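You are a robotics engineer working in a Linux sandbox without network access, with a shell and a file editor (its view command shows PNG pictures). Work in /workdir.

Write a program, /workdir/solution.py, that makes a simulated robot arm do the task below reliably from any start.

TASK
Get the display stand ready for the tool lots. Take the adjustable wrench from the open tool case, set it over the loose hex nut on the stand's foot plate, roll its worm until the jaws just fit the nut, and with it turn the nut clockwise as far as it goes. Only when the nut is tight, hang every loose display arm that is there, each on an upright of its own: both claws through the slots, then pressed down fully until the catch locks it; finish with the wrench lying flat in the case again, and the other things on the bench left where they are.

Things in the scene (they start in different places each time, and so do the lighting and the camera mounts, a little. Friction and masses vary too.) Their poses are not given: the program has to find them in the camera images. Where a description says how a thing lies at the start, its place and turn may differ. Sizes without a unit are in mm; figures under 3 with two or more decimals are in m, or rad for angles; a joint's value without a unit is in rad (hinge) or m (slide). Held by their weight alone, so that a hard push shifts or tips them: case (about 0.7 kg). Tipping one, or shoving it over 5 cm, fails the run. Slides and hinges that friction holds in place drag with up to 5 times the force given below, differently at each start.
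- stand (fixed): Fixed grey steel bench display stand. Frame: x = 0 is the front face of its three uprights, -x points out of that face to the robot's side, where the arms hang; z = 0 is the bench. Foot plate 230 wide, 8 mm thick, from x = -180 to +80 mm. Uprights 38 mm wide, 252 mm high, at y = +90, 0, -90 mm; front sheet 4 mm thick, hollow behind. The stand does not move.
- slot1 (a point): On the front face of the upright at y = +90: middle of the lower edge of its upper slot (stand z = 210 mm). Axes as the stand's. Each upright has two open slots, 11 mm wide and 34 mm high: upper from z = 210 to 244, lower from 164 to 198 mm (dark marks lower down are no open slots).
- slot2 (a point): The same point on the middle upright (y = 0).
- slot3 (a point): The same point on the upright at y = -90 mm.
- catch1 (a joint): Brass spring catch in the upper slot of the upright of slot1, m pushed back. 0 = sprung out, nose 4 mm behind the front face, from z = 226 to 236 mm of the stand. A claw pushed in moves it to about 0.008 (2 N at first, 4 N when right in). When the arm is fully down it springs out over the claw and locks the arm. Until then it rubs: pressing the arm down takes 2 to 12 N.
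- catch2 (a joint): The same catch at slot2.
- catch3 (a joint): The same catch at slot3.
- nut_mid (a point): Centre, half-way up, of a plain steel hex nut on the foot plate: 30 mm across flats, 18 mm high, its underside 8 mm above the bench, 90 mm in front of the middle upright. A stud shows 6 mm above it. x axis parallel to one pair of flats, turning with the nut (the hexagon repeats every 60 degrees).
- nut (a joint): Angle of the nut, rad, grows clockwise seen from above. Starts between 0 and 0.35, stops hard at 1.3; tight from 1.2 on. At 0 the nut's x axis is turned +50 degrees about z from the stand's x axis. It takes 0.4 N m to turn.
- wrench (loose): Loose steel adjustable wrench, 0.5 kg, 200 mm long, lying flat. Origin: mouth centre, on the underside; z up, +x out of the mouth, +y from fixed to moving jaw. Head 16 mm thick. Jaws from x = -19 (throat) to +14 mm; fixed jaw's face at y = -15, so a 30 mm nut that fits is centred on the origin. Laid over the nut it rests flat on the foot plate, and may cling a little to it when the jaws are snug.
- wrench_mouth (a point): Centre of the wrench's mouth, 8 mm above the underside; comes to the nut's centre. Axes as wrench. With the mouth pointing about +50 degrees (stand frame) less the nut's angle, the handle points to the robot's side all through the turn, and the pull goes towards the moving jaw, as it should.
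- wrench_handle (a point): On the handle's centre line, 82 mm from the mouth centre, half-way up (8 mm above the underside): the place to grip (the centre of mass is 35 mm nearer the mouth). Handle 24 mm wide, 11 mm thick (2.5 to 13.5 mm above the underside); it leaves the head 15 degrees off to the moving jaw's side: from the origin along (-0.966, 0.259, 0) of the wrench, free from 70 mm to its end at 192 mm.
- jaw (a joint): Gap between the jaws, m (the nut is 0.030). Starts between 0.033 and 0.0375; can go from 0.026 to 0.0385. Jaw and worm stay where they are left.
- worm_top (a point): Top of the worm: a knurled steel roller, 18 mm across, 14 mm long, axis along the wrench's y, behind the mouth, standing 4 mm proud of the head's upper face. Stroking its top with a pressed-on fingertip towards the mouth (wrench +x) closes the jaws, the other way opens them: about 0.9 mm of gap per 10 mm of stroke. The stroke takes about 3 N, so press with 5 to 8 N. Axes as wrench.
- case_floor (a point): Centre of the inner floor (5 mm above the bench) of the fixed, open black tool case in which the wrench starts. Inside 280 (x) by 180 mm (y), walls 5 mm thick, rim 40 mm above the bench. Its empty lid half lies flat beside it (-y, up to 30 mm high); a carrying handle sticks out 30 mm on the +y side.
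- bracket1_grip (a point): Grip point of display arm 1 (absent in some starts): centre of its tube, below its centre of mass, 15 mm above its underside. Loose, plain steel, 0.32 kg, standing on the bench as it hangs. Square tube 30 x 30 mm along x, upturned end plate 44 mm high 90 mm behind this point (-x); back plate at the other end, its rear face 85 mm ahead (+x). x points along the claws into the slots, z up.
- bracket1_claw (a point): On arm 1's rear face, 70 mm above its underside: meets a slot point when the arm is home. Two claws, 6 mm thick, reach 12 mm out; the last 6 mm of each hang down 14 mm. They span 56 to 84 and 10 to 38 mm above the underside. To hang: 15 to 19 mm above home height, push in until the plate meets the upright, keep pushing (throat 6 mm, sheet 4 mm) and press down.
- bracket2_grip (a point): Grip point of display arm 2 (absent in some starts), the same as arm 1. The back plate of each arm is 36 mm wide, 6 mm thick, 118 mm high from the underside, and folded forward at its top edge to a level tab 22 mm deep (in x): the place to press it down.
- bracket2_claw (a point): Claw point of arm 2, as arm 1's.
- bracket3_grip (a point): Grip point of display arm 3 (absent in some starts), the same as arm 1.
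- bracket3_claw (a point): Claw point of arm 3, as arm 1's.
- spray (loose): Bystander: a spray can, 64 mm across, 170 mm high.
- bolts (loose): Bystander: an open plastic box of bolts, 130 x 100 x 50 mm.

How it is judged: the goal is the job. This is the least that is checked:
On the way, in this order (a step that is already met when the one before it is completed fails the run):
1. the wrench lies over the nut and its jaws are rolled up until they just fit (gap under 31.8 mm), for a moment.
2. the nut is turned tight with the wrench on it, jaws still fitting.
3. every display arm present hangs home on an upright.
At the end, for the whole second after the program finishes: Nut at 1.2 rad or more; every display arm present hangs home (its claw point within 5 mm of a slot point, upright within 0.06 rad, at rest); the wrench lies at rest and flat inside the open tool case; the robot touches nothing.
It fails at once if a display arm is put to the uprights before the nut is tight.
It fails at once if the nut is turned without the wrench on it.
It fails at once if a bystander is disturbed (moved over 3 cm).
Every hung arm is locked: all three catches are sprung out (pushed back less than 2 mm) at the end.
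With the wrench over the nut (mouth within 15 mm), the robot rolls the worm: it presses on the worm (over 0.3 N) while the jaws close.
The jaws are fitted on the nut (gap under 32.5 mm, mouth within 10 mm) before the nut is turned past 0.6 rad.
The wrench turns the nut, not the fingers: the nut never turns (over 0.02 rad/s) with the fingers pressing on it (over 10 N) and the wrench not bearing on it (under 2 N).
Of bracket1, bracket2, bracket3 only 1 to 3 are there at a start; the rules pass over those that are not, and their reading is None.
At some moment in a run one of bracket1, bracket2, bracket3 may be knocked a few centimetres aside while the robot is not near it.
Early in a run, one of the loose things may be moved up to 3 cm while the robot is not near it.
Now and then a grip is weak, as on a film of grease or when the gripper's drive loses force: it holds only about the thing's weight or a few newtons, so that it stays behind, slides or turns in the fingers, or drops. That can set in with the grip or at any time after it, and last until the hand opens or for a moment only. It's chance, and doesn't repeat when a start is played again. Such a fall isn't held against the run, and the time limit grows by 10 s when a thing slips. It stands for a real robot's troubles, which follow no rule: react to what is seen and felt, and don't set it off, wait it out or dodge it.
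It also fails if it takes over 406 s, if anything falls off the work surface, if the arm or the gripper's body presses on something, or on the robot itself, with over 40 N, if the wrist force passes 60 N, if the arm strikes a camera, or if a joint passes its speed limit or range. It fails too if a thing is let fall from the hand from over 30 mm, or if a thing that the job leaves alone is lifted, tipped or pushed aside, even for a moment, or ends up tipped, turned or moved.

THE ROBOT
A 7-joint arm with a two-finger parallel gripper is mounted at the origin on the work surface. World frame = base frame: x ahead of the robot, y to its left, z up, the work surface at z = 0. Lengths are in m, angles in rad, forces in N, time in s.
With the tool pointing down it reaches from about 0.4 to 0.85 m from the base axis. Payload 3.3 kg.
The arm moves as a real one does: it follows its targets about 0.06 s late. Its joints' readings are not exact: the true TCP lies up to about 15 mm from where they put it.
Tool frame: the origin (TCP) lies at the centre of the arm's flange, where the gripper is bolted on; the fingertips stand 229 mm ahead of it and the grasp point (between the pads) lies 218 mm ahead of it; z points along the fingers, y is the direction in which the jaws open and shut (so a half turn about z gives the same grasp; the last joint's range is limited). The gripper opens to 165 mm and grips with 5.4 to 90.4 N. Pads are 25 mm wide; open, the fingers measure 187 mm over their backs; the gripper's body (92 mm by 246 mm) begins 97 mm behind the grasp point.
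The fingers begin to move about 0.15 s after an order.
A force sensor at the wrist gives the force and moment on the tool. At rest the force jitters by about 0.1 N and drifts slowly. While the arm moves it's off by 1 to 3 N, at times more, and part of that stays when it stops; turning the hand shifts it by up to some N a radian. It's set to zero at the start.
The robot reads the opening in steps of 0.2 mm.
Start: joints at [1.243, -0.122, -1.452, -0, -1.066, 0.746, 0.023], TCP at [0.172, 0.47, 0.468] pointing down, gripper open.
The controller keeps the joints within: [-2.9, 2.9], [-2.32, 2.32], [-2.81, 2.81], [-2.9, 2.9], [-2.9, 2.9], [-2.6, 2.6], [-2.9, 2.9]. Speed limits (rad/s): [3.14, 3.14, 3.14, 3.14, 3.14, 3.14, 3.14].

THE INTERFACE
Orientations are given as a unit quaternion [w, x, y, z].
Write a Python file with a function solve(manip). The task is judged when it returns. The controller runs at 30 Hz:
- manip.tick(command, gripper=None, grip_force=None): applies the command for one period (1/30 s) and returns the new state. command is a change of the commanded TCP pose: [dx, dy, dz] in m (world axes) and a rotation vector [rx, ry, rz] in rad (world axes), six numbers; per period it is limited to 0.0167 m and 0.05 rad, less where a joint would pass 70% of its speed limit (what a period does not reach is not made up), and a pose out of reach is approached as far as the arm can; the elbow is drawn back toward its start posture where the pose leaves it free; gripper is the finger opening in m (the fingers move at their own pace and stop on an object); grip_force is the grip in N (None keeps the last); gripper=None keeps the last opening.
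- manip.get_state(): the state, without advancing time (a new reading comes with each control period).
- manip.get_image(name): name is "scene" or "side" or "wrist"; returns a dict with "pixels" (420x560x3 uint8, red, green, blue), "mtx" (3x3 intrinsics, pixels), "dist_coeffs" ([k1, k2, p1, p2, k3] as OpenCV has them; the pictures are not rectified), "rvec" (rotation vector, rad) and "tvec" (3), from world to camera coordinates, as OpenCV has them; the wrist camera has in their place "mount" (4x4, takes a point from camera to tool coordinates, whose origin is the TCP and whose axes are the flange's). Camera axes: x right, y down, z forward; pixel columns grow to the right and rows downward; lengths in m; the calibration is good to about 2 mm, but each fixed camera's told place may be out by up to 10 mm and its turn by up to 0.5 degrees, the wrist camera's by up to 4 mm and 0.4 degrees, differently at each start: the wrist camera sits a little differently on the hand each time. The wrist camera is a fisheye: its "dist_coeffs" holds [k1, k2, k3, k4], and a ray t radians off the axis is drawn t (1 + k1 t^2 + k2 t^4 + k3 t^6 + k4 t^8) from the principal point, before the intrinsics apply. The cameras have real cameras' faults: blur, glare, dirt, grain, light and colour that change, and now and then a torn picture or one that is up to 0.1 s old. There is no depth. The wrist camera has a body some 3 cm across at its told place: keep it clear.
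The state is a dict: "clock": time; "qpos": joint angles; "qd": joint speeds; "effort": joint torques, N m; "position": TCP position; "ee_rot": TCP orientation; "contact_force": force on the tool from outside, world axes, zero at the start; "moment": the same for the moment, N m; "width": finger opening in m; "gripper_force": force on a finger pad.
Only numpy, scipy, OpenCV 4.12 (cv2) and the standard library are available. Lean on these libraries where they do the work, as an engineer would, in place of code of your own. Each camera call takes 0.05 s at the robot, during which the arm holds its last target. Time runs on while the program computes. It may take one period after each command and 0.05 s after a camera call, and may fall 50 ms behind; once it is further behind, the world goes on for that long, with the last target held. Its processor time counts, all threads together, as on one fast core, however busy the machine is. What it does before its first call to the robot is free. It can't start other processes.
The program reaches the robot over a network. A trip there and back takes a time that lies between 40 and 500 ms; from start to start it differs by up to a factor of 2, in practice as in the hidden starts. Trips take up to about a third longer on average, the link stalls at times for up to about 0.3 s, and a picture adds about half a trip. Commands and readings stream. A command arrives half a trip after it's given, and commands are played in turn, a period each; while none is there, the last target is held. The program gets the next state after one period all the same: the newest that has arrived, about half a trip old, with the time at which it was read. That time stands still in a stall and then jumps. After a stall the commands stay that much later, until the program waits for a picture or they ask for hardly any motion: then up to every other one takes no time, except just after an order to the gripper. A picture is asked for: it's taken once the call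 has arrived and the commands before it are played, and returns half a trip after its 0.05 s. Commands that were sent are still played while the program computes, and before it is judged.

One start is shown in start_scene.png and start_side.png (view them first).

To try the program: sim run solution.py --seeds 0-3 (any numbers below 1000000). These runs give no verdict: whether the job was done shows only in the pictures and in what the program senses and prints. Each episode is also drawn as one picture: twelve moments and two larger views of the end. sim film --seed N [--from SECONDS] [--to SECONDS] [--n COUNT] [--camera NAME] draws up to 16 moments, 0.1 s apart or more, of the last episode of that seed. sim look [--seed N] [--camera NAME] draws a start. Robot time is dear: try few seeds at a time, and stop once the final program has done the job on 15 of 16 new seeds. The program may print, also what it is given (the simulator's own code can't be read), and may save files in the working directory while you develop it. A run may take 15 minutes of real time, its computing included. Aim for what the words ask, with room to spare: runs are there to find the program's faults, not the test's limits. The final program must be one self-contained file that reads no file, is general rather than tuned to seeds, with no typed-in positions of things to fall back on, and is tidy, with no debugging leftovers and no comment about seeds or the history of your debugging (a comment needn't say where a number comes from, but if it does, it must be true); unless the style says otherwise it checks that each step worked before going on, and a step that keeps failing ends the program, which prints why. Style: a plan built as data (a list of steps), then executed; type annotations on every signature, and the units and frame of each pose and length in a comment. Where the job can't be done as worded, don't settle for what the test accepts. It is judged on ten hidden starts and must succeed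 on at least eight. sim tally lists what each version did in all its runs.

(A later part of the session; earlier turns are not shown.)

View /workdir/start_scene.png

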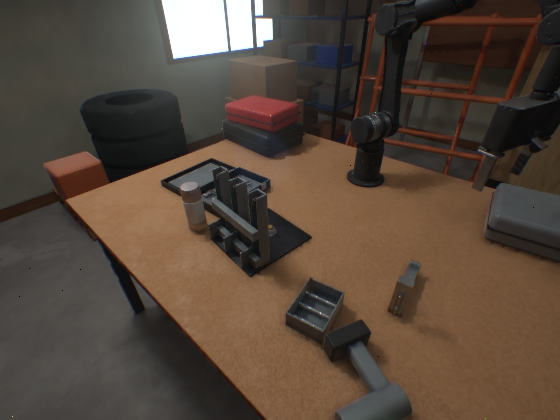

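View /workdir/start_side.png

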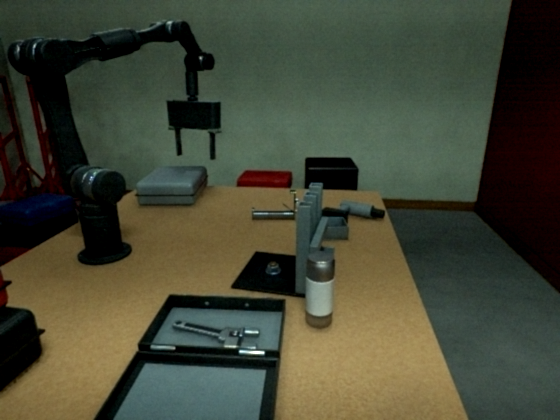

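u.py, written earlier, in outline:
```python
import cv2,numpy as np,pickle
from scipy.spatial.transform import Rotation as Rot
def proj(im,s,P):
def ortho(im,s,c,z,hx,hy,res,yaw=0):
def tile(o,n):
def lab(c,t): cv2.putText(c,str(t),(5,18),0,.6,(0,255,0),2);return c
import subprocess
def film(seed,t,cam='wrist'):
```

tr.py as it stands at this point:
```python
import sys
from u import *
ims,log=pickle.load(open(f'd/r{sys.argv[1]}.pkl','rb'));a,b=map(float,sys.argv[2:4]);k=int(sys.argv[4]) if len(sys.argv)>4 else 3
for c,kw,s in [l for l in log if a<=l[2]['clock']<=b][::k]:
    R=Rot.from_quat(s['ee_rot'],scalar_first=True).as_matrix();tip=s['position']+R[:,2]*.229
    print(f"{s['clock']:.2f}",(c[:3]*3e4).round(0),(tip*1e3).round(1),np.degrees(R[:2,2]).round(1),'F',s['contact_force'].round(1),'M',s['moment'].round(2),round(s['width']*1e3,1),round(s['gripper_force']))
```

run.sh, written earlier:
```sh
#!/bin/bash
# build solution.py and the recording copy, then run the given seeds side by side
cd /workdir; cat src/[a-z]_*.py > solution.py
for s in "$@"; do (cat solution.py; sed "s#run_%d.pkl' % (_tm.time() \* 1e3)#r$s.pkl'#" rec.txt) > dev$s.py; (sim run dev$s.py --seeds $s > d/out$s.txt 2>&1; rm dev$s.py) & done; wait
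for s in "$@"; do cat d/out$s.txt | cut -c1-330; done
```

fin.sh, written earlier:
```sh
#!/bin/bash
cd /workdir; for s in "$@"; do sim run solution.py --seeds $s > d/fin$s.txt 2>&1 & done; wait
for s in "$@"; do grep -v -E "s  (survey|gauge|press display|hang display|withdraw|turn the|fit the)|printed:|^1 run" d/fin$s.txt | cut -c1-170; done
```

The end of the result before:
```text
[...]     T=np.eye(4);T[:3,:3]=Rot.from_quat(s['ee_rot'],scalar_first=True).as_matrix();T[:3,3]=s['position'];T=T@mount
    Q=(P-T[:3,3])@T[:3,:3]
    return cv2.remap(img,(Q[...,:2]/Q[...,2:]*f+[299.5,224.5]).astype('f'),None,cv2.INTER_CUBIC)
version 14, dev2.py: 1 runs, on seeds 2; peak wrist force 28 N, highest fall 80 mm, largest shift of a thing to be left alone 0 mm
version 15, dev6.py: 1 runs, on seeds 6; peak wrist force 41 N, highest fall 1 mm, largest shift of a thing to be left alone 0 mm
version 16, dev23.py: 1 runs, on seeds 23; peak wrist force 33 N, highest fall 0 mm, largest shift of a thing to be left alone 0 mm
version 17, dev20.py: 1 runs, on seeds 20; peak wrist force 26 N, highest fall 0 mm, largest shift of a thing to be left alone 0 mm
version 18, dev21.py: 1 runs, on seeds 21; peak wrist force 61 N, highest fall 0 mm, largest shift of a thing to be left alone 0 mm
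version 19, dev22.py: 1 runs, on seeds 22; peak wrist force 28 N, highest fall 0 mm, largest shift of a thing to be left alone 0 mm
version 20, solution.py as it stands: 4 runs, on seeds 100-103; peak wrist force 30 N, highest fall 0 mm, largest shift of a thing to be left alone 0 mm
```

```bash
cd /workdir && ./fin.sh 104 105 106 107
```

```text
seed 104: ran (198.28 s, 1.02 s of it while the program computed)
  peaks (forces smoothed over 0.04 s; joint_speed as a share of its limit): {'wrist_N': 24.59, 'joint_speed': 0.36}
      12.8 s  set the wrench on the nut
      23.9 s  failed: the grip went weak
      33.1 s  set the wrench on the nut
      83.2 s  backlash 10.1 degrees
     107.6 s  backlash 0.5 degrees
     120.2 s  wrench turned to -27.3 degrees, torque from 1.3 to 2.6 N m
     120.2 s  return the wrench
     160.1 s  the wrench is seen lying in the case
     166.5 s  1 loose display arm(s)
     191.0 s  tab pressed to +0.2 mm of its home height
     195.8 s  0 loose display arm(s)
     196.8 s  done
seed 104 drawn, picture: /workdir/pics/film_30_104.png
seed 105: ran (216.59 s, 0.89 s of it while the program computed)
  peaks (forces smoothed over 0.04 s; joint_speed as a share of its limit): {'wrist_N': 29.07, 'joint_speed': 0.38}
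      13.4 s  set the wrench on the nut
      31.0 s  the fixed jaw's tip met the nut
      65.2 s  backlash 8.4 degrees
      87.7 s  backlash 2.4 degrees
     103.1 s  wrench turned to -31.7 degrees, torque from 2.2 to 3.4 N m
     103.1 s  return the wrench
     143.2 s  the wrench is seen lying in the case
     149.7 s  2 loose display arm(s)
     182.0 s  tab pressed to +0.2 mm of its home height
     209.2 s  tab pressed to +0.1 mm of its home height
     214.0 s  0 loose display arm(s)
     215.1 s  done
seed 105 drawn, picture: /workdir/pics/film_32_105.png
seed 106: ran (208.22 s, 0.83 s of it while the program computed)
  peaks (forces smoothed over 0.04 s; joint_speed as a share of its limit): {'wrist_N': 24.83, 'joint_speed': 0.41}
      12.5 s  set the wrench on the nut
      29.2 s  the moving jaw's tip met the nut
      63.1 s  backlash 4.1 degrees
      76.9 s  wrench turned to -34.4 degrees, torque from 1.4 to 2.7 N m
      76.9 s  return the wrench
     117.2 s  the wrench is seen lying in the case
     124.2 s  3 loose display arm(s)
     149.3 s  tab pressed to +0.1 mm of its home height
     176.8 s  tab pressed to -0.0 mm of its home height
     205.8 s  tab pressed to -0.0 mm of its home height
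     206.7 s  done
seed 106 drawn, picture: /workdir/pics/film_31_106.png
seed 107: ran (226.87 s, 1.03 s of it while the program computed)
  peaks (forces smoothed over 0.04 s; joint_speed as a share of its limit): {'wrist_N': 26.86, 'joint_speed': 0.43}
      12.7 s  set the wrench on the nut
      64.0 s  backlash 16.8 degrees
      89.6 s  backlash 1.5 degrees
     102.3 s  wrench turned to -29.6 degrees, torque from 2.0 to 3.2 N m
     102.3 s  return the wrench
     129.8 s  failed: it turned in the fingers
     137.5 s  return the wrench
     160.6 s  the wrench is seen lying in the case
     167.3 s  2 loose display arm(s)
     191.8 s  tab pressed to +0.2 mm of its home height
     219.4 s  tab pressed to +0.0 mm of its home height
     224.4 s  0 loose display arm(s)
     225.4 s  done
seed 107 drawn, picture: /workdir/pics/film_29_107.png
```

```bash
cd /workdir && ./fin.sh 108 109 110 111
```

```text
seed 108: ran (257.57 s, 1.0 s of it while the program computed)
  peaks (forces smoothed over 0.04 s; joint_speed as a share of its limit): {'wrist_N': 36.46, 'joint_speed': 0.37}
      14.2 s  set the wrench on the nut
      66.1 s  backlash 11.1 degrees
      92.7 s  backlash 2.1 degrees
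     109.5 s  wrench turned to -29.6 degrees, torque from 2.4 to 3.7 N m
     109.5 s  return the wrench
     152.8 s  the wrench is seen lying in the case
     159.7 s  3 loose display arm(s)
     186.3 s  tab pressed to +0.2 mm of its home height
     211.9 s  failed: did not feel the tab
     220.0 s  1 loose display arm(s)
     247.0 s  tab pressed to +0.2 mm of its home height
     252.1 s  0 loose display arm(s)
     253.4 s  failed: a display arm that was seen before neither stands nor hangs
     256.0 s  giving up: could not withdraw with every display arm hung in 1 tries, the last time because a display arm that was seen before neither stands nor hangs
seed 108 drawn, picture: /workdir/pics/film_35_108.png
seed 109: ran (178.81 s, 0.99 s of it while the program computed)
  peaks (forces smoothed over 0.04 s; joint_speed as a share of its limit): {'wrist_N': 24.13, 'joint_speed': 0.39}
      13.3 s  set the wrench on the nut
      65.0 s  backlash 7.7 degrees
      79.0 s  wrench turned to -31.1 degrees, torque from 1.4 to 2.6 N m
      79.0 s  return the wrench
     120.7 s  the wrench is seen lying in the case
     127.4 s  1 loose display arm(s)
     135.7 s  failed: the grip went weak
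     139.2 s  while recovering: did not feel the bench
     146.8 s  1 loose display arm(s)
     171.2 s  tab pressed to +0.2 mm of its home height
     176.2 s  0 loose display arm(s)
     177.3 s  done
seed 109 drawn, picture: /workdir/pics/film_34_109.png
seed 110: ran (263.23 s, 0.92 s of it while the program computed)
  peaks (forces smoothed over 0.04 s; joint_speed as a share of its limit): {'wrist_N': 30.0, 'joint_speed': 0.39}
      13.6 s  set the wrench on the nut
      23.6 s  failed: the grip went weak
      30.6 s  set the wrench on the nut
      83.3 s  backlash 14.2 degrees
     110.7 s  backlash 2.6 degrees
     125.0 s  wrench turned to -32.1 degrees, torque from 2.1 to 3.4 N m
     125.0 s  return the wrench
     166.9 s  the wrench is seen lying in the case
     173.8 s  3 loose display arm(s)
     200.1 s  tab pressed to +0.2 mm of its home height
     227.8 s  tab pressed to +0.1 mm of its home height
     260.7 s  tab pressed to +0.2 mm of its home height
     261.7 s  done
seed 110 drawn, picture: /workdir/pics/film_33_110.png
seed 111: ran (210.57 s, 1.02 s of it while the program computed)
  peaks (forces smoothed over 0.04 s; joint_speed as a share of its limit): {'wrist_N': 28.15, 'joint_speed': 0.41}
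      12.8 s  set the wrench on the nut
      59.8 s  backlash 3.4 degrees
      73.1 s  wrench turned to -29.1 degrees, torque from 1.2 to 2.5 N m
      73.1 s  return the wrench
      98.0 s  failed: the wrench's head stayed down
     104.0 s  return the wrench
     116.3 s  failed: it turned in the fingers
     123.8 s  return the wrench
     146.7 s  the wrench is seen lying in the case
     153.2 s  2 loose display arm(s)
     177.4 s  tab pressed to +0.2 mm of its home height
     203.4 s  tab pressed to +0.1 mm of its home height
     208.0 s  0 loose display arm(s)
     209.1 s  done
seed 111 drawn, picture: /workdir/pics/film_36_111.png
```

```bash
cd /workdir && cat d/fin108.txt | sed -n 14,40p; cat > fz.py <<'E'
import sys
from u import *
sd,cam=sys.argv[1:3];x,y,w=map(int,sys.argv[3:6]);o=[]
for t in sys.argv[6:]:
    f=film(sd,float(t),cam);o.append(lab(cv2.resize(f[y:y+w*3//4,x:x+w],(480,360),interpolation=cv2.INTER_CUBIC),t))
cv2.imwrite('m.png',tile(o,4))
E
python3 fz.py 108 side 220 100 240 197 200 202 203 204 204.5 205 205.5 206 207 209 256
```

View /workdir/m.png

```text
     152.8 s  hang display arm 1
     159.7 s  3 loose display arm(s)
     180.2 s  press display arm 1 home
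     186.3 s  tab pressed to +0.2 mm of its home height
     186.3 s  hang display arm 2
     206.7 s  press display arm 2 home
     211.9 s  failed: did not feel the tab
     214.5 s  hang display arm 2
     220.0 s  1 loose display arm(s)
     240.9 s  press display arm 2 home
     247.0 s  tab pressed to +0.2 mm of its home height
     247.0 s  hang display arm 3
     252.1 s  0 loose display arm(s)
     252.1 s  press display arm 3 home
     252.1 s  withdraw with every display arm hung
     253.4 s  failed: a display arm that was seen before neither stands nor hangs
     256.0 s  giving up: could not withdraw with every display arm hung in 1 tries, the last time because a display arm that was seen before neither stands nor hangs
seed 108 drawn, picture: /workdir/pics/film_35_108.png
1 run
```

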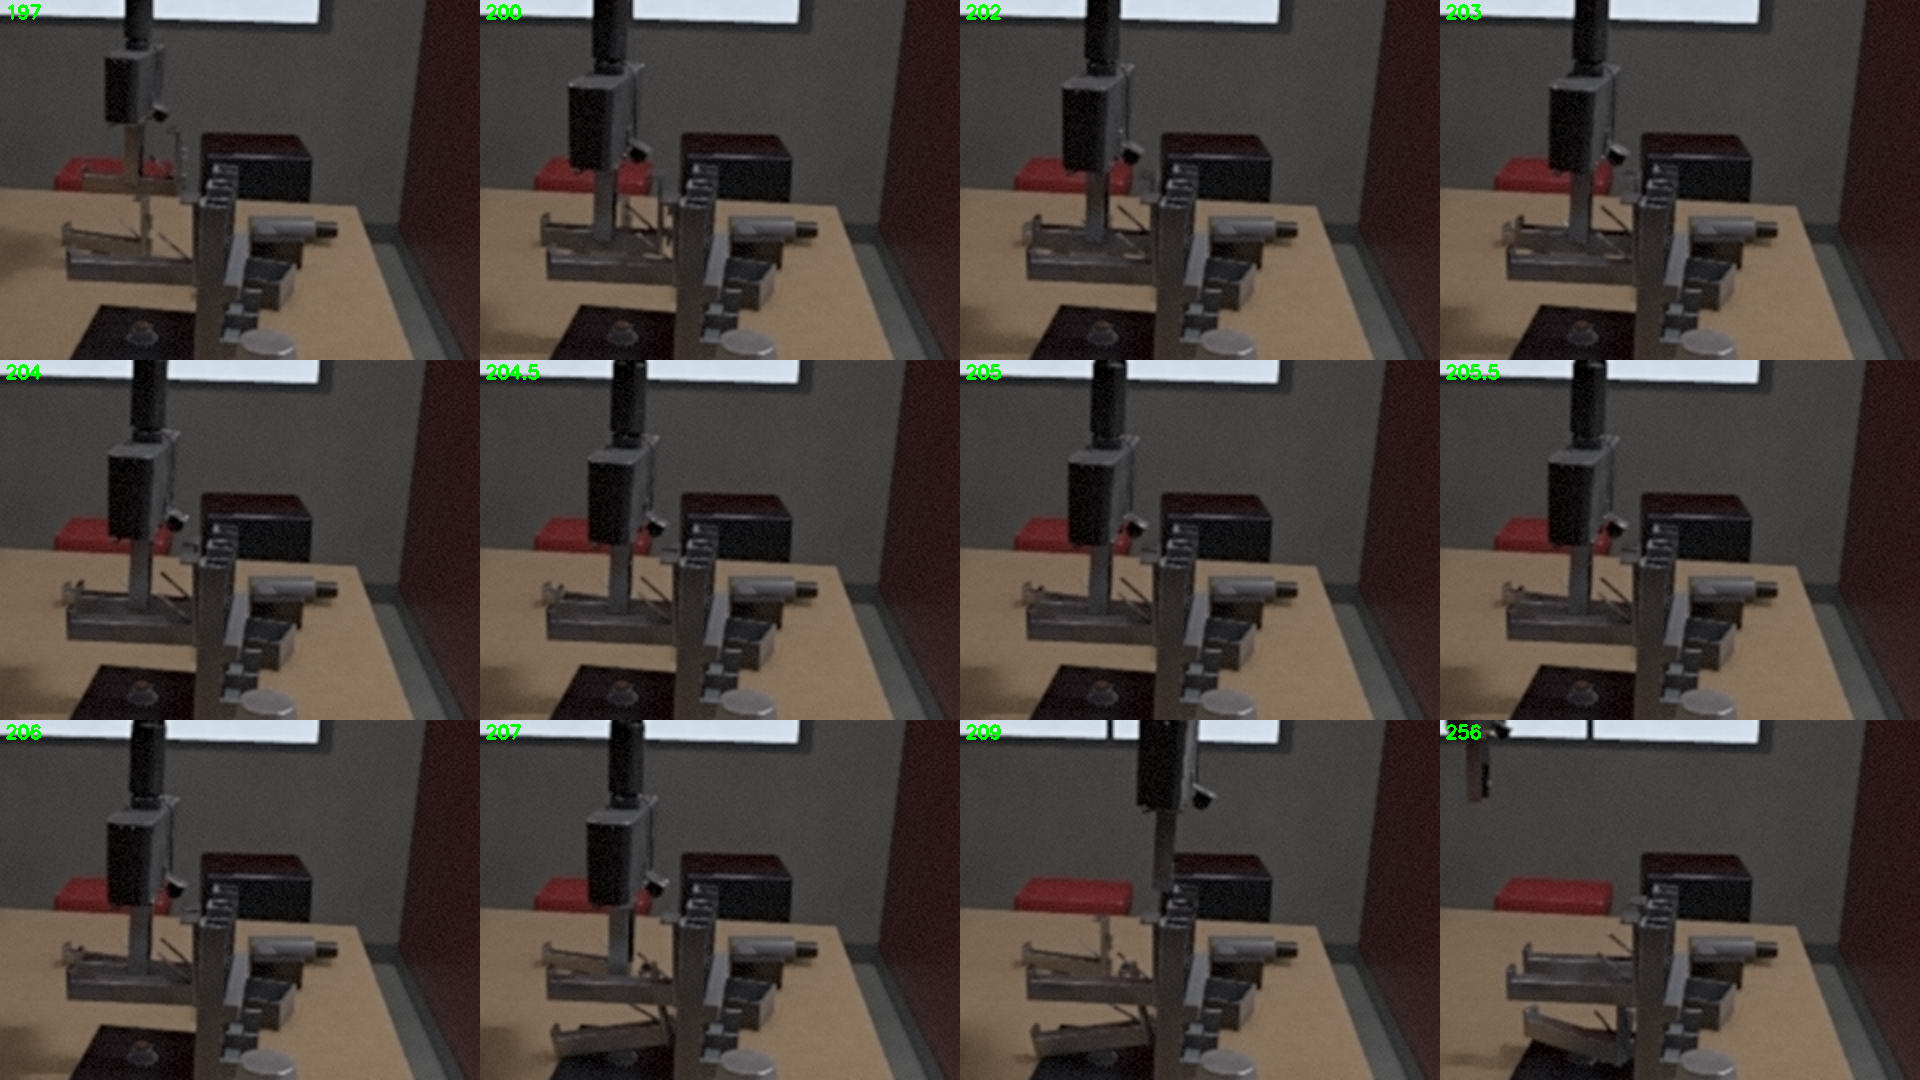

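```bash
cd /workdir && python3 fz.py 108 wrist 250 140 100 176 179 200 201.5 202.5 203.5 205.5 206.3; cp m.png m1.png; cat >> rec.txt <<'E'
_res = Robot.resistance
def _r(self, b):
    v = _res(self, b); print('         catch', round(self.state['clock'], 1), round(v, 2), 'way', round(self.trail[-1][0] * 1e3, 1)); return v
Robot.resistance = _r
E
./run.sh 108 | sed -n '/hang display arm 1/,$p' | cut -c1-160
```

View /workdir/m1.png

```text
     153.7 s  hang display arm 1
             search ARM [(0.97, 480, 242, 10), (0.95, 520, 350, -4), (0.91, 460, 446, -14), (0.52, 576, 342, -10), (0.49, 592, 6, 12), (0.45, 588, 146, -4)]
     160.7 s  3 loose display arm(s)
             search ARM [(0.93, 483, 242, 10), (0.46, 435, 233, 16)]
             fit ARM 0.4 moved [3.0, 1.6, 0.1, -0.0, 0.0, 0.6]
             fit TAB 0.65 moved [2.7, 0.3, -0.0, -0.1, 0.0, 0.1]
             fit TAB 0.65 moved [-2.2, 0.3, -0.0, -0.0, -0.0, 0.1]
             fit TAB 0.54 moved [-0.2, 0.2, 0.0, -0.0, -0.0, 0.1]
             fit STAND 0.48 moved [-0.8, -0.1, 0.3, -0.3, 0.1, -0.7]
             catch 177.2 2.14 way 25.5
     181.4 s  press display arm 1 home
     187.6 s  tab pressed to +0.2 mm of its home height
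     187.6 s  hang display arm 2
             search ARM [(0.95, 526, 350, -4), (0.63, 565, 344, -8)]
             fit ARM 0.47 moved [2.5, 0.6, 0.1, -0.0, 0.0, 0.4]
             fit TAB 0.43 moved [2.4, 0.6, -0.1, -0.1, 0.1, 0.2]
             fit TAB 0.43 moved [-2.3, 0.5, -0.1, -0.1, 0.0, 0.2]
             fit TAB 0.57 moved [-0.5, 0.6, -0.1, -0.1, 0.0, 0.2]
             fit STAND 0.49 moved [-1.8, 1.9, 0.3, -0.2, -0.3, -0.4]
             catch 204.0 0.0 way 22.6
     208.0 s  press display arm 2 home
     213.2 s  failed: did not feel the tab
     215.7 s  hang display arm 2
             search ARM [(0.91, 456, 446, -14), (0.58, 576, 34, -10), (0.47, 588, 146, -4), (0.43, 496, 438, -12), (0.41, 792, 474, -72), (0.41, 416, 458, -18)]
     221.3 s  1 loose display arm(s)
             search ARM [(0.99, 459, 449, -14), (0.52, 423, 458, -12)]
             fit ARM 0.53 moved [-4.8, 1.0, -0.1, -0.0, -0.0, 0.4]
             fit TAB 0.74 moved [0.6, -0.6, 0.0, 0.1, -0.0, -0.2]
             fit TAB 0.91 moved [-0.0, -0.6, 0.0, 0.1, -0.0, -0.2]
             fit TAB 0.89 moved [-0.4, -0.7, 0.0, 0.1, -0.0, -0.2]
             fit STAND 0.42 moved [-0.7, 1.5, 1.2, -0.2, 0.2, 0.2]
             catch 237.5 2.36 way 17.4
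     241.7 s  press display arm 2 home
     247.9 s  tab pressed to +0.2 mm of its home height
     247.9 s  hang display arm 3
             search ARM [(0.53, 592, 34, -32), (0.47, 588, 146, -4), (0.44, 600, 86, 20), (0.42, 532, 82, -72), (0.41, 792, 474, -72), (0.38, 544, 150, -4)]
     253.1 s  0 loose display arm(s)
     253.1 s  press display arm 3 home
     253.1 s  withdraw with every display arm hung
     254.3 s  failed: a display arm that was seen before neither stands nor hangs
     257.0 s  giving up: could not withdraw with every display arm hung in 1 tries, the last time because a display arm that was seen before neither stands nor 
seed 108 drawn, picture: /workdir/pics/film_37_108.png
1 run
```

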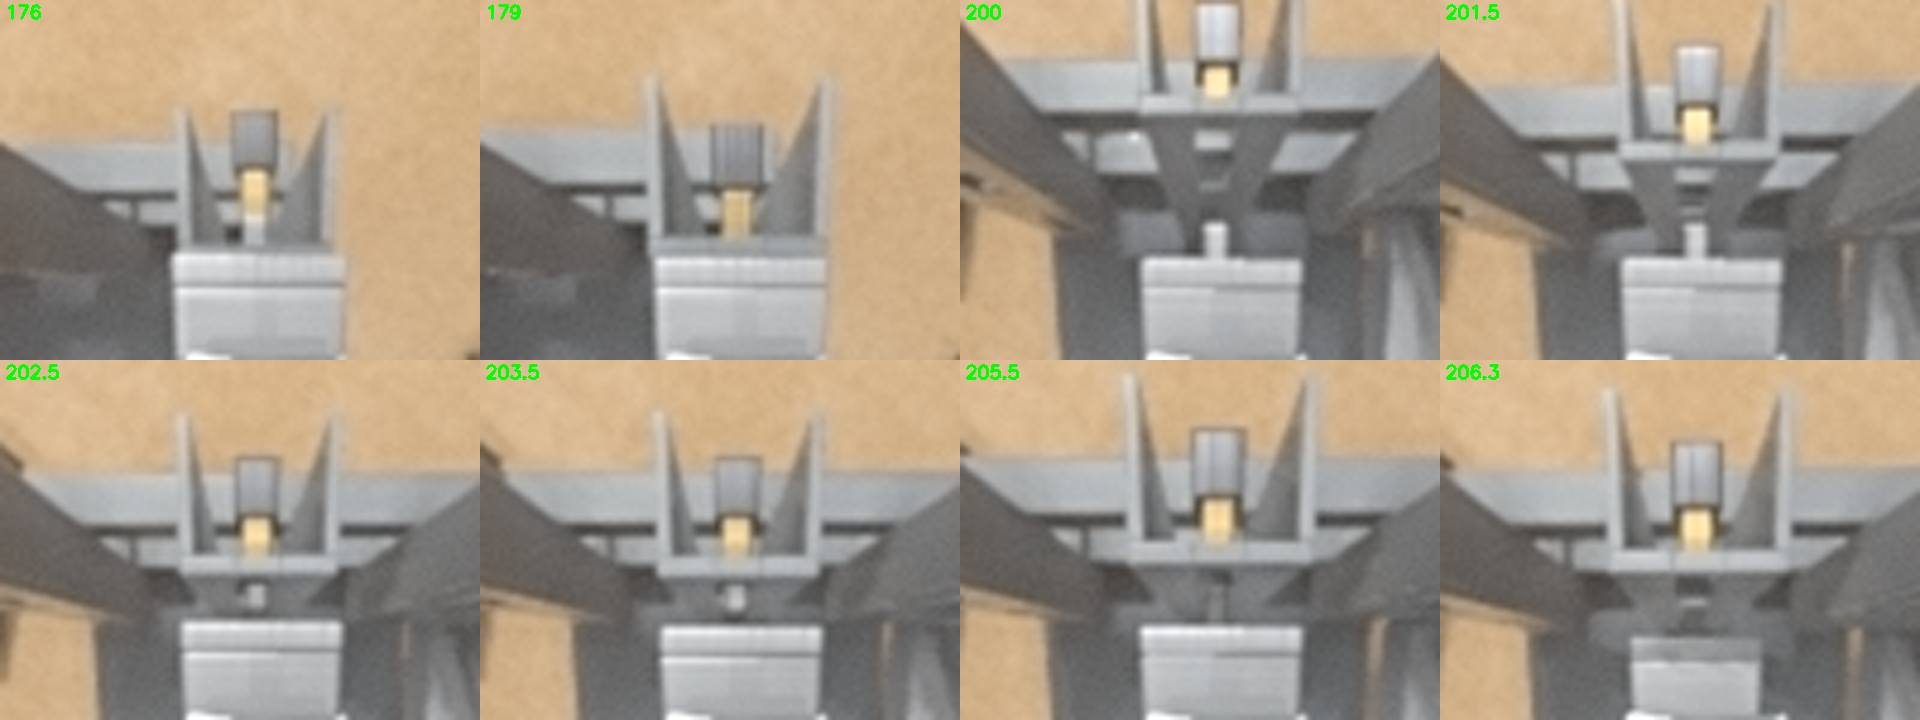

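```bash
cd /workdir && python3 tr.py 108 193.5 207.5 4 | cut -c1-130; echo; python3 tr.py 108 167 170 6 | cut -c1-130;python3 tr.py 108 176 181 6 | cut -c1-130; echo;  python3 tr.py 108 236 241 6 | cut -c1-130
```

```text
193.53 [0. 0. 0.] [520.1 350.8  41.6] [-0.1 -0.1] F [ 0.5 -0.2 -0.2] M [ 0.01 -0.03 -0.01] 52.0 0
193.63 [  0.   0. -22.] [520.1 350.8  41.6] [-0.1 -0.1] F [ 0.1 -0.2 -0.7] M [-0.01 -0.01 -0.  ] 52.0 0
193.80 [  0.   0. -22.] [520.1 350.8  41.6] [-0.1 -0. ] F [ 0.1 -0.3 -0.7] M [-0.   -0.01 -0.01] 52.0 0
193.91 [ 0.  0. -4.] [520.5 351.1  41.6] [ 0. -0.] F [-0.2 -0.6 -0.4] M [-0.01  0.01 -0.01] 52.0 0
194.05 [ 0.  0. -4.] [521.1 351.5  40.6] [0.1 0.1] F [-0.3  0.2 -0.8] M [-0.01  0.   -0.01] 52.0 0
194.18 [  0.   0. -22.] [520.5 351.2  37. ] [0. 0.] F [ 0.6 -0.7 -1.1] M [-0.01 -0.02  0.01] 52.0 0
194.33 [  0.   0. -22.] [520.2 351.   35.1] [-0. -0.] F [ 0.1 -0.1 -0.1] M [-0.   -0.01 -0.01] 52.0 0
194.44 [ 0.  0. -4.] [520.4 351.1  34.3] [-0. -0.] F [ 0.1 -0.4  0.3] M [-0.01 -0.    0.  ] 52.0 0
194.58 [  0.   0. -22.] [520.2 351.   31. ] [-0. -0.] F [-0.   0.6 -0.4] M [-0.02  0.01  0.01] 52.0 0
194.72 [  0.   0. -22.] [519.9 350.8  27.9] [-0.1 -0. ] F [-0.1 -0.6 -0.8] M [-0.03  0.   -0.  ] 52.0 0
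194.86 [ 0.  0. -4.] [520.3 351.   27.1] [-0. -0.] F [ 0.3 -0.5 -0.3] M [ 0.01 -0.02  0.01] 52.0 0
194.98 [  0.   0. -22.] [520.3 350.9  24.4] [-0. -0.] F [ 0.3 -0.2 -0.3] M [-0.02 -0.   -0.01] 52.0 0
195.09 [  0.   0. -22.] [520.2 350.8  21.9] [-0. -0.] F [ 0.2 -0.1 -1. ] M [-0.01 -0.01 -0.01] 52.0 0
195.26 [ 0.  0. -4.] [520.3 350.8  20. ] [-0. -0.] F [ 0.3 -0.4  0.2] M [-0.   -0.02  0.01] 52.0 0
195.39 [  0.   0. -14.] [520.3 350.8  17.4] [-0. -0.] F [ 0.1  0.3 -0.2] M [-0.02 -0.02  0.01] 52.0 0
195.50 [ 0.  0. 11.] [520.7 350.8  16.1] [-0.  0.] F [-1.1 -0.7  9.8] M [0.48 0.17 0.11] 52.0 5
195.66 [ 0.  0. 24.] [520.8 350.9  16. ] [-0.  0.] F [-2.2 -2.3 13.4] M [0.56 0.3  0.13] 52.0 7
195.78 [ 0.  0. 11.] [521.7 351.1  15.9] [0.1 0.1] F [-2.7 -3.2 17. ] M [0.63 0.38 0.18] 52.0 8
195.92 [ 1. -0. 29.] [521.7 351.1  16. ] [0.1 0.1] F [-2.6 -2.8 16.7] M [0.67 0.37 0.18] 52.0 8
196.06 [ 1. -0. 39.] [520.6 350.9  16.1] [-0. -0.] F [-0.5 -1.6  9.3] M [0.32 0.04 0.01] 52.0 5
196.16 [ 0. -0.  7.] [520.6 350.8  16.1] [-0. -0.] F [-1.2 -1.   9.2] M [0.45 0.12 0.06] 52.0 5
196.30 [0. 0. 0.] [519.7 350.3  16.8] [-0.1 -0.1] F [-0.9  0.3 -1.3] M [-0.01  0.    0.01] 52.0 0
196.44 [0. 0. 0.] [519.5 349.9  22.2] [-0.2 -0.1] F [ 0.1 -1.4 -0.2] M [-0.03  0.03  0.  ] 52.0 0
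196.59 [0. 0. 0.] [520.6 350.8  25.8] [-0.  0.] F [ 0.1 -0.8 -0.4] M [-0.02 -0.    0.  ] 52.0 0
196.72 [0. 0. 0.] [520.6 350.7  26.3] [-0.  0.] F [-0.2 -1.  -0.7] M [-0.03  0.   -0.  ] 37.6 0
196.81 [0. 0. 0.] [519.9 349.8  26.4] [-0.1 -0.1] F [ 0.2 -0.4 -1.4] M [0.02 0.06 0.01] 29.4 85
196.94 [ 0.  0. 11.] [519.9 349.8  26.4] [-0.1 -0.1] F [ 0.2 -0.4 -2.2] M [-0.04  0.02 -0.02] 29.4 85
197.12 [ 0.  0. 90.] [520.4 350.2  26.5] [-0.1 -0. ] F [-0.2 -0.2 -2.8] M [-0.03  0.03 -0.  ] 29.4 85
197.16 [  0.   0. 146.] [520.7 350.4  26.5] [-0.  0.] F [ 1.2  0.5 -2.7] M [ 0.06 -0.1  -0.01] 29.4 85
197.38 [  0.   0. 182.] [520.9 350.5  29.8] [0. 0.] F [ 0.1 -0.2 -1.7] M [-0.03  0.02 -0.01] 29.4 85
197.53 [  0.   0. 195.] [520.3 350.1  35.5] [-0.1 -0. ] F [ 0.  -0.  -3.6] M [-0.05  0.02 -0.01] 29.4 85
197.64 [  0.   0. 187.] [520.7 350.4  50.8] [-0.  0.] F [ 0.1  0.6 -4. ] M [ 0.   -0.06  0.  ] 29.4 85
197.78 [  0.   0. 157.] [521.1 351.   75.6] [0.1 0.1] F [ 1.6 -0.9 -2.1] M [-0.02 -0.03 -0.01] 29.4 85
197.93 [  0.   0. 106.] [521.1 351.2 103.1] [0.1 0.1] F [ 1.2  1.1 -2.6] M [-0.03 -0.02 -0.  ] 29.4 85
198.07 [ 0.  0. 33.] [521.1 351.2 130.1] [0.1 0.1] F [ 0.4 -0.6 -1.3] M [-0.02 -0.01 -0.  ] 29.4 85
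198.16 [ -4. -88.   0.] [521.1 351.2 145.8] [0.1 0.1] F [ 1.3 -1.7 -1.7] M [-0.02 -0.02 -0.  ] 29.4 85
198.32 [  -7. -187.    0.] [521.  351.2 167.3] [0.1 0.1] F [-0.4 -0.4 -1.9] M [-0.01 -0.01  0.01] 29.4 85
198.46 [  -9. -237.    0.] [521.1 351.2 174.9] [0.1 0.1] F [ 0.5 -0.3 -1.7] M [-0.03 -0.02 -0.01] 29.4 85
198.59 [  -9. -237.    0.] [519.  348.8 176. ] [0.1 0.2] F [-2.3  5.5 -3.4] M [ 0.61  0.24 -0.02] 29.4 85
198.71 [  -7. -187.    0.] [518.5 330.1 175.6] [0.  0.1] F [ 0.5  2.6 -3.6] M [ 0.13 -0.01 -0.01] 29.4 85
198.85 [ -4. -88.   0.] [517.8 297.1 175.4] [0. 0.] F [ 0.7 -1.1 -3.8] M [ 0.01 -0.03 -0.  ] 29.4 85
198.99 [ 10. -43.   0.] [516.8 262.  175.7] [0. 0.] F [ 1.5  0.7 -3.8] M [-0.03 -0.01 -0.01] 29.4 85
199.12 [  32. -137.    0.] [516.9 233.2 175.9] [ 0.1 -0.1] F [-0.2 -2.6 -2.8] M [-0.31 -0.12  0.  ] 29.4 85
199.25 [  48. -202.    0.] [514.6 215.5 175.7] [-0.2 -0.2] F [-0.8 -2.8 -3.1] M [-0.27  0.08  0.01] 29.4 85
199.39 [  56. -236.    0.] [516.4 213.2 175.1] [0.1 0. ] F [-0.7 -0.4 -2.6] M [-0.02  0.02 -0.01] 29.4 85
199.52 [  57. -239.    0.] [519.  202.8 174.7] [0.1 0.2] F [ 1.2  0.1 -2.5] M [ 0.14  0.01 -0.  ] 29.4 85
199.66 [  50. -213.    0.] [525.  176.4 174.5] [0.1 0.1] F [ 0.6 -0.6 -3.7] M [ 0.05 -0.01 -0.03] 29.4 85
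199.78 [  37. -156.    0.] [531.9 147.8 174.6] [0.1 0.1] F [ 0.6  1.2 -3.2] M [ 0.01 -0.   -0.01] 29.4 85
199.93 [ 16. -70.   0.] [539.9 113.2 174.6] [0.1 0.1] F [ 0.9  0.4 -4. ] M [-0.05 -0.02  0.01] 29.4 85
200.04 [0. 0. 0.] [545.1  84.7 174.2] [0.  0.1] F [ 1.1  0.3 -2. ] M [ 0.    0.02 -0.  ] 29.4 85
200.18 [0. 0. 0.] [550.5  58.  173.7] [-0. -0.] F [ 0.1 -1.4 -2.9] M [-0.17 -0.03  0.  ] 29.4 85
200.78 [-1.  2. -1.] [555.9  43.7 174.5] [0. 0.] F [ 0.2 -0.9 -2.8] M [-0.03 -0.01 -0.01] 29.4 85
200.92 [-8.  9. -3.] [555.9  43.9 174.5] [0. 0.] F [-0.  -0.7 -2.9] M [-0.05 -0.02  0.  ] 29.4 85
201.06 [-6.  7. -2.] [556.   43.9 174.6] [0. 0.] F [ 0.1 -0.7 -3.2] M [-0.05 -0.03 -0.01] 29.4 85
201.16 [0. 0. 0.] [556.   44.1 174.5] [0. 0.] F [ 0.3 -0.5 -2.9] M [-0.05 -0.03 -0.01] 29.4 85
201.31 [0. 0. 0.] [555.6  45.6 174.5] [0. 0.] F [ 0.1 -0.3 -2.8] M [-0.03 -0.02 -0.01] 29.4 85
201.46 [0. 0. 0.] [554.9  46.8 174.1] [0. 0.] F [-0.1 -0.4 -3.1] M [-0.04 -0.01  0.01] 29.4 85
201.58 [0. 0. 0.] [554.5  47.6 174. ] [0. 0.] F [-0.3 -0.5 -2.8] M [-0.04 -0.04 -0.01] 29.4 85
201.72 [14. -1.  0.] [554.   47.9 173.9] [0. 0.] F [-0.3 -0.6 -2.8] M [-0.03 -0.   -0.01] 29.4 85
201.84 [14. -1.  0.] [553.8  47.9 173.9] [0. 0.] F [ 0.  -0.6 -2.6] M [-0.04 -0.03 -0.01] 29.4 85
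201.98 [14. -1.  0.] [553.8  47.2 173.9] [0. 0.] F [-0.3 -0.1 -2.5] M [-0.03 -0.    0.  ] 29.4 85
202.10 [14. -1.  0.] [553.8  46.5 173.6] [-0.  0.] F [-1.  -0.9 -2.8] M [-0.05  0.01 -0.02] 29.4 85
202.25 [14. -1.  0.] [555.5  46.1 173.3] [-0.1  0. ] F [-0.7 -0.4 -3.8] M [-0.05 -0.01 -0.01] 29.4 85
202.36 [14. -1.  0.] [557.8  45.9 173.6] [-0.  0.] F [-0.2 -0.7 -3. ] M [-0.05 -0.03 -0.  ] 29.4 85
202.48 [14. -1.  0.] [560.   45.9 173.7] [-0.  0.] F [-0.2 -1.  -3.4] M [-0.04 -0.02  0.  ] 29.4 85
202.64 [14. -1.  0.] [562.5  45.8 173.8] [-0.  0.] F [-0.4 -0.4 -2.8] M [-0.03 -0.02 -0.  ] 29.4 85
202.78 [14. -1.  0.] [564.5  45.8 173.7] [0. 0.] F [-0.1 -0.4 -3.1] M [-0.04 -0.03 -0.01] 29.4 85
202.92 [14. -1.  0.] [566.4  45.7 173.8] [-0.  0.] F [ 0.4 -0.3 -3.1] M [-0.04 -0.01 -0.02] 29.4 85
203.05 [14. -1.  0.] [568.2  45.7 173.8] [0. 0.] F [ 0.2 -0.1 -2.6] M [-0.04 -0.03 -0.01] 29.4 85
203.18 [14. -1.  0.] [570.1  45.6 173.8] [0. 0.] F [-0.  -0.4 -3. ] M [-0.04 -0.02 -0.  ] 29.4 85
203.29 [14. -1.  0.] [571.6  45.6 173.8] [0. 0.] F [ 0.2 -0.4 -3. ] M [-0.04 -0.   -0.01] 29.4 85
203.43 [14. -1.  0.] [573.6  45.4 173.8] [0. 0.] F [-0.  -1.1 -3.2] M [-0.04 -0.02 -0.02] 29.4 85
203.57 [14. -1.  0.] [575.5  45.3 173.8] [0. 0.] F [ 0.1 -0.2 -2.6] M [-0.03 -0.03  0.  ] 29.4 85
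203.72 [14. -1.  0.] [576.5  45.2 173.8] [-0.2 -0. ] F [-0.6 -0.3 -2.8] M [-0.04  0.05 -0.  ] 29.4 85
203.84 [14. -1.  0.] [576.5  44.9 173.6] [-0.4 -0. ] F [-3.8 -0.5 -1.3] M [-0.01  0.79 -0.01] 29.4 85
203.99 [-3.  0.  0.] [576.6  44.8 173.5] [-0.6 -0. ] F [-8.3  0.2  0.5] M [0.15 1.67 0.02] 29.4 85
204.11 [-15.   1.   0.] [576.6  44.8 173.4] [-0.8 -0.1] F [-10.5   0.7   1.9] M [0.23 2.14 0.06] 29.4 85
204.25 [-11.   0.   0.] [576.6  44.7 173.3] [-1.1 -0.1] F [-13.5   0.5   3.2] M [0.32 2.72 0.08] 29.4 85
204.38 [  0.   0. -16.] [576.6  44.7 173.3] [-1.1 -0.1] F [-13.6   0.8   3.5] M [0.33 2.72 0.08] 29.4 85
204.50 [  0.   0. -16.] [576.6  44.7 173.7] [-1.  -0.1] F [-10.5   0.8   0.2] M [0.32 2.11 0.11] 29.4 85
204.64 [  0.   0. -16.] [576.6  44.7 173.6] [-0.9 -0.1] F [-9.7  0.7  0.8] M [0.34 1.91 0.1 ] 29.4 85
204.75 [  0.   0. -16.] [576.6  44.6 172.8] [-0.9 -0.1] F [-9.5  0.3  2.9] M [0.19 1.86 0.06] 29.4 85
204.88 [  0.   0. -16.] [576.6  44.6 171. ] [-0.8 -0.1] F [-8.8  0.2  2.1] M [0.07 1.68 0.02] 29.4 85
205.06 [  0.   0. -16.] [576.6  44.6 168.3] [-0.8 -0.1] F [-8.8 -0.5  2.1] M [0.02 1.7  0.01] 29.4 85
205.17 [  0.   0. -16.] [576.6  44.6 166.8] [-0.8 -0.1] F [-8.5 -0.6  2.4] M [0.01 1.69 0.01] 29.4 85
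205.31 [  0.   0. -16.] [576.6  44.6 164.7] [-0.8 -0.1] F [-8.6 -0.2  2.3] M [0.02 1.68 0.01] 29.4 85
205.46 [  0.   0. -16.] [576.7  44.6 162.6] [-0.7 -0.1] F [-8.6  0.1  1.6] M [0.02 1.71 0.01] 29.4 85
205.59 [ 0.  0. -8.] [576.7  44.6 160.7] [-0.7 -0.1] F [-9.2 -0.4  2.2] M [ 0.02  1.7  -0.  ] 29.4 85
205.72 [0. 0. 0.] [576.7  44.6 158.9] [-0.7 -0.1] F [-8.2 -0.2  2.4] M [0.03 1.71 0.01] 29.4 85
205.82 [0. 0. 0.] [576.7  44.6 157.5] [-0.7 -0.1] F [-8.7  0.3  2.2] M [0.03 1.7  0.  ] 29.4 85
205.97 [0. 0. 0.] [576.7  44.6 156.3] [-0.7 -0.1] F [-8.7  0.1  2.2] M [0.05 1.69 0.01] 29.4 85
206.11 [0. 0. 0.] [576.7  44.6 156.3] [-0.7 -0.1] F [-8.5  0.   2.2] M [0.04 1.69 0.01] 29.4 85
206.23 [0. 0. 0.] [576.8  44.6 156.4] [-0.7 -0.1] F [-8.5 -0.   2.3] M [0.03 1.69 0.02] 29.4 85
206.38 [0. 0. 0.] [576.8  44.6 156.3] [-0.7 -0.1] F [-8.5  0.   2.3] M [ 0.03  1.69 -0.01] 29.4 85
206.53 [0. 0. 0.] [576.7  44.6 156.3] [-0.7 -0.1] F [-8.6  0.   2.3] M [0.04 1.7  0.02] 29.4 85
206.65 [0. 0. 0.] [576.7  44.6 156.3] [-0.7 -0.1] F [-8.7  0.   2.2] M [0.03 1.7  0.01] 29.4 85
206.77 [-9. -0.  5.] [576.7  44.6 156.3] [-0.7 -0.1] F [-8.6  0.   2.1] M [ 0.02  1.7  -0.  ] 29.4 85
206.91 [-20.  -1.  11.] [576.7  44.6 156.3] [-0.7 -0.1] F [-8.6 -0.1  2.3] M [0.06 1.71 0.  ] 29.4 85
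207.06 [-9. -0.  5.] [576.7  44.6 156.3] [-0.7 -0.1] F [-8.5  0.1  2.4] M [0.04 1.68 0.01] 29.4 85
207.18 [0. 0. 0.] [576.7  44.6 155.7] [-0.6 -0. ] F [-6.  -0.2  0.2] M [ 0.    1.19 -0.  ] 29.4 85
207.28 [0. 0. 0.] [576.7  44.6 156. ] [-0.4 -0. ] F [-4.  -0.4 -3. ] M [-0.04  0.78  0.  ] 29.4 85
207.45 [0. 0. 0.] [576.7  44.6 156. ] [-0.2 -0. ] F [-2.4 -0.2 -4.2] M [-0.01  0.63  0.  ] 29.7 40

167.01 [  0.   0. -22.] [477.9 242.5  19. ] [-0. -0.] F [ 0.6  0.6 -0.6] M [-0.02 -0.01 -0.01] 52.0 0
167.22 [ 0.  0. -8.] [477.9 242.5  14.7] [-0. -0.] F [ 0.8  0.3 -1. ] M [ 0.   -0.02 -0.01] 52.0 0
167.43 [ 0.  0. -8.] [477.9 242.5  11.9] [-0. -0.] F [ 1.1  0.1 -0.2] M [ 0.01 -0.03 -0.01] 52.0 0
167.62 [ 0.  0. -8.] [477.9 242.4  10.3] [-0. -0.] F [ 0.4 -0.2 -0.6] M [-0.01 -0.01 -0.01] 52.0 0
167.81 [ 0.  0. -8.] [477.8 242.5   8.8] [-0. -0.] F [-0.7 -0.1 -0.1] M [-0.02 -0.    0.02] 52.0 0
168.02 [ 0.  0. -8.] [477.8 242.4   7.3] [-0. -0.] F [-0.2 -0.5 -0.3] M [-0.02  0.01 -0.01] 52.0 0
168.22 [0. 0. 7.] [477.8 242.4   6.6] [-0.1 -0.1] F [-0.5 -0.6  6.3] M [-0.08  0.   -0.01] 52.0 3
168.43 [ 0.  0. 14.] [477.8 242.5   6.5] [-0.1 -0.1] F [-1.9 -1.3 13.3] M [-0.3   0.38 -0.  ] 52.0 7
168.58 [-0.  0. 29.] [477.8 242.5   6.5] [-0.1 -0.1] F [-2.3 -1.6 14.9] M [-0.35  0.47  0.02] 52.0 8
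168.82 [-0.  0. 29.] [477.8 242.5   6.6] [-0.1 -0.1] F [-0.4 -0.8 10.5] M [-0.14  0.03 -0.  ] 52.0 5
169.02 [0. 0. 0.] [477.3 242.2   7.1] [-0.1 -0.1] F [ 0.3 -0.1 -1.7] M [-0.   -0.04 -0.02] 52.0 0
169.21 [0. 0. 0.] [477.3 242.2  14.6] [-0.1 -0.1] F [ 0.2 -0.2  0.6] M [ 0.01 -0.04 -0.02] 52.0 0
169.42 [0. 0. 0.] [477.7 242.5  16.5] [ 0. -0.] F [ 0.1 -0.5 -0.3] M [-0.03  0.   -0.01] 41.3 0
169.62 [0. 0. 0.] [477.2 242.7  16.5] [-0. -0.] F [ 0.3 -0.3 -2.4] M [-0.02  0.03 -0.  ] 29.7 85
169.78 [ 0.  0. 86.] [477.2 242.7  16.6] [-0. -0.] F [ 0.2 -0.4 -3.3] M [-0.03  0.03 -0.  ] 29.7 85
170.00 [  0.   0. 162.] [477.6 242.9  16.9] [ 0. -0.] F [-0.1 -0.5 -3.6] M [-0.02 -0.03 -0.01] 29.7 85
176.04 [14. -1.  0.] [573.3 -45.8 173.8] [0. 0.] F [-0.  -0.2 -3.3] M [-0.04 -0.04 -0.  ] 29.7 85
176.21 [14. -1.  0.] [573.2 -45.8 173.8] [-0.  0.] F [-0.6 -0.5 -3.3] M [-0.05  0.02 -0.  ] 29.7 85
176.43 [14. -1.  0.] [575.9 -45.9 173.8] [-0.1  0. ] F [-0.5 -0.3 -3.6] M [-0.05  0.04 -0.  ] 29.7 85
176.62 [14. -1.  0.] [577.2 -46.  173.7] [-0.3  0. ] F [-1.4  0.1 -2.8] M [-0.04  0.33 -0.  ] 29.7 85
176.81 [14. -1.  0.] [580.2 -46.1 173.5] [-0.2  0. ] F [-2.6 -0.6 -3. ] M [-0.02  0.49  0.01] 29.7 85
177.03 [14. -1.  0.] [583.6 -46.3 173.4] [-0.1  0. ] F [-3.6 -0.2 -3.3] M [0.   0.65 0.01] 29.7 85
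177.23 [-3.  0.  0.] [583.7 -46.3 173.5] [-0.3  0. ] F [-6.9  0.2 -1.5] M [-0.06  1.4   0.05] 29.7 85
177.42 [-17.   1.  -0.] [583.7 -46.3 173.6] [-0.6  0. ] F [-12.1  -0.3   0.8] M [-0.07  2.17  0.11] 29.7 85
177.63 [  0.   0. -16.] [583.7 -46.3 173.5] [-1.   0.1] F [-16.8   0.4   3.1] M [-0.    3.01  0.2 ] 29.7 85
177.84 [  0.   0. -16.] [583.7 -46.2 173.5] [-1.2  0.1] F [-18.1   0.5   4.2] M [0.03 3.35 0.24] 29.7 85
178.02 [  0.   0. -16.] [583.7 -46.2 173.6] [-1.   0.1] F [-12.6   0.2  -0.6] M [0.02 2.37 0.19] 29.7 85
178.22 [ 0.  0. -3.] [583.7 -46.2 173.1] [-0.8  0.1] F [-13.2   0.7   4.3] M [0.13 2.4  0.15] 29.7 85
178.43 [  0.   0. -16.] [583.8 -46.2 170.2] [-0.8  0.1] F [-12.2  -0.3   3.6] M [0.02 2.25 0.11] 29.7 85
178.59 [  0.   0. -16.] [583.8 -46.2 167.9] [-0.8  0.1] F [-11.8   0.3   3.3] M [0.03 2.23 0.1 ] 29.7 85
178.84 [ 0.  0. -3.] [583.8 -46.2 165. ] [-0.7  0.1] F [-13.   -0.2   4.1] M [0.02 2.26 0.11] 29.7 85
179.03 [  0.   0. -14.] [583.9 -46.2 162.4] [-0.7  0.1] F [-12.8  -0.5   3.6] M [0.04 2.26 0.1 ] 29.7 85
179.23 [0. 0. 0.] [583.9 -46.2 159.2] [-0.7  0.1] F [-12.6   0.3   3.5] M [0.04 2.26 0.1 ] 29.7 85
179.42 [0. 0. 0.] [584.  -46.2 156.8] [-0.6  0. ] F [-12.2  -0.3   4.1] M [0.04 2.34 0.15] 29.7 85
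179.62 [0. 0. 0.] [583.9 -46.3 156.8] [-0.6  0. ] F [-12.4  -0.4   4.2] M [0.03 2.38 0.14] 29.7 85
179.83 [0. 0. 0.] [584.  -46.2 156.8] [-0.6  0. ] F [-12.5  -0.2   4. ] M [0.03 2.39 0.14] 29.7 85
180.03 [0. 0. 0.] [583.9 -46.2 156.8] [-0.6  0.1] F [-12.4  -0.3   4.1] M [0.03 2.39 0.12] 29.7 85
180.22 [-9.  1.  6.] [584.  -46.2 156.8] [-0.6  0.1] F [-12.5  -0.2   4.2] M [0.04 2.39 0.15] 29.7 85
180.42 [-17.   2.  11.] [583.9 -46.2 156.8] [-0.6  0. ] F [-12.4  -0.3   4.1] M [0.02 2.39 0.15] 29.7 85
180.62 [0. 0. 0.] [584.  -46.2 156.7] [-0.6  0. ] F [-11.2  -0.5   3.7] M [0.01 2.1  0.12] 29.7 85
180.84 [0. 0. 0.] [583.9 -46.1 156.9] [-0.3  0. ] F [-5.   0.4 -4.7] M [0.02 1.21 0.04] 29.8 40

236.12 [14. -1.  0.] [564.3  47.4 173.9] [0. 0.] F [ 0.3 -0.3 -4.3] M [-0.03 -0.06  0.  ] 29.7 85
236.31 [14. -1.  0.] [564.5  47.2 173.8] [-0.  0.] F [-0.2 -0.4 -4. ] M [-0.04  0.05  0.  ] 29.7 85
236.50 [14. -1.  0.] [567.5  47.2 173.8] [0. 0.] F [-0.2 -0.7 -3.2] M [-0.05 -0.   -0.  ] 29.7 85
236.71 [14. -1.  0.] [570.3  47.1 173.7] [0. 0.] F [ 0.5  0.1 -3.3] M [-0.04  0.01 -0.01] 29.7 85
236.90 [ 3. -0.  0.] [570.8  46.9 173.6] [-0.3 -0. ] F [-2.1 -0.3 -3. ] M [-0.04  0.33 -0.01] 29.7 85
237.11 [14. -1.  0.] [574.4  46.9 173.5] [-0.2 -0. ] F [-3.3 -0.2 -3.6] M [-0.05  0.54 -0.04] 29.7 85
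237.28 [14. -1.  0.] [577.1  46.8 173.4] [-0.2 -0. ] F [-4.4 -0.4 -3.6] M [-0.05  0.71 -0.05] 29.7 85
237.52 [-3.  0.  0.] [578.4  46.5 173.2] [-0.3 -0. ] F [-8.1 -0.2 -2.8] M [-0.04  1.27  0.01] 29.7 85
237.69 [-15.   1.   0.] [578.4  46.2 173.1] [-0.6 -0.1] F [-12.    0.2  -0.8] M [0.01 1.84 0.04] 29.7 85
237.89 [  0.   0. -16.] [578.4  46.2 172.9] [-1.  -0.1] F [-16.    0.5   1.7] M [0.3  2.68 0.12] 29.7 85
238.08 [  0.   0. -16.] [578.4  46.  172.9] [-1.1 -0.1] F [-16.8   0.2   1.8] M [0.34 2.94 0.14] 29.7 85
238.30 [  0.   0. -16.] [578.4  46.  173. ] [-0.9 -0.1] F [-11.7   0.7  -2.9] M [0.18 2.   0.13] 29.7 85
238.52 [ 0.  0. -3.] [578.5  46.  172.1] [-0.8 -0.1] F [-11.8   0.7   3.3] M [0.13 2.2  0.1 ] 29.7 85
238.70 [  0.   0. -16.] [578.5  46.  169.5] [-0.8 -0.1] F [-11.6   0.5   3.4] M [0.06 2.2  0.07] 29.7 85
238.88 [  0.   0. -16.] [578.5  46.  167. ] [-0.8 -0.1] F [-12.4  -0.2   3.1] M [0.03 2.2  0.07] 29.7 85
239.11 [ 0.  0. -3.] [578.6  46.  164.1] [-0.7 -0.1] F [-12.5   0.1   3.8] M [0.05 2.21 0.07] 29.7 85
239.28 [ 0.  0. -2.] [578.6  46.  161.8] [-0.7 -0.1] F [-12.1   0.1   2.9] M [0.03 2.2  0.08] 29.7 85
239.50 [0. 0. 0.] [578.6  46.  158.5] [-0.7 -0.1] F [-12.   -0.3   3.5] M [0.04 2.3  0.13] 29.7 85
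239.71 [0. 0. 0.] [578.7  46.  157.2] [-0.6 -0.1] F [-13.3  -0.3   7.4] M [0.08 2.43 0.1 ] 29.7 85
239.91 [0. 0. 0.] [578.7  46.  157.2] [-0.6 -0.1] F [-13.4  -0.3   7.3] M [0.06 2.43 0.1 ] 29.7 85
240.11 [0. 0. 0.] [578.6  46.  157.2] [-0.6 -0.1] F [-13.5  -0.3   7.5] M [0.08 2.42 0.08] 29.7 85
240.29 [0. 0. 0.] [578.7  46.  157.2] [-0.6 -0.1] F [-13.5  -0.2   7.4] M [0.06 2.43 0.09] 29.7 85
240.49 [-9. -0.  7.] [578.7  46.  157.2] [-0.6 -0.1] F [-13.4  -0.3   7.5] M [0.07 2.44 0.11] 29.7 85
240.71 [-17.  -1.  13.] [578.6  46.  157.2] [-0.6 -0.1] F [-13.3  -0.1   7.3] M [0.07 2.43 0.1 ] 29.7 85
240.87 [0. 0. 0.] [578.7  46.  157.3] [-0.6 -0.1] F [-12.5  -0.3   6.2] M [0.04 2.24 0.07] 29.7 85
```

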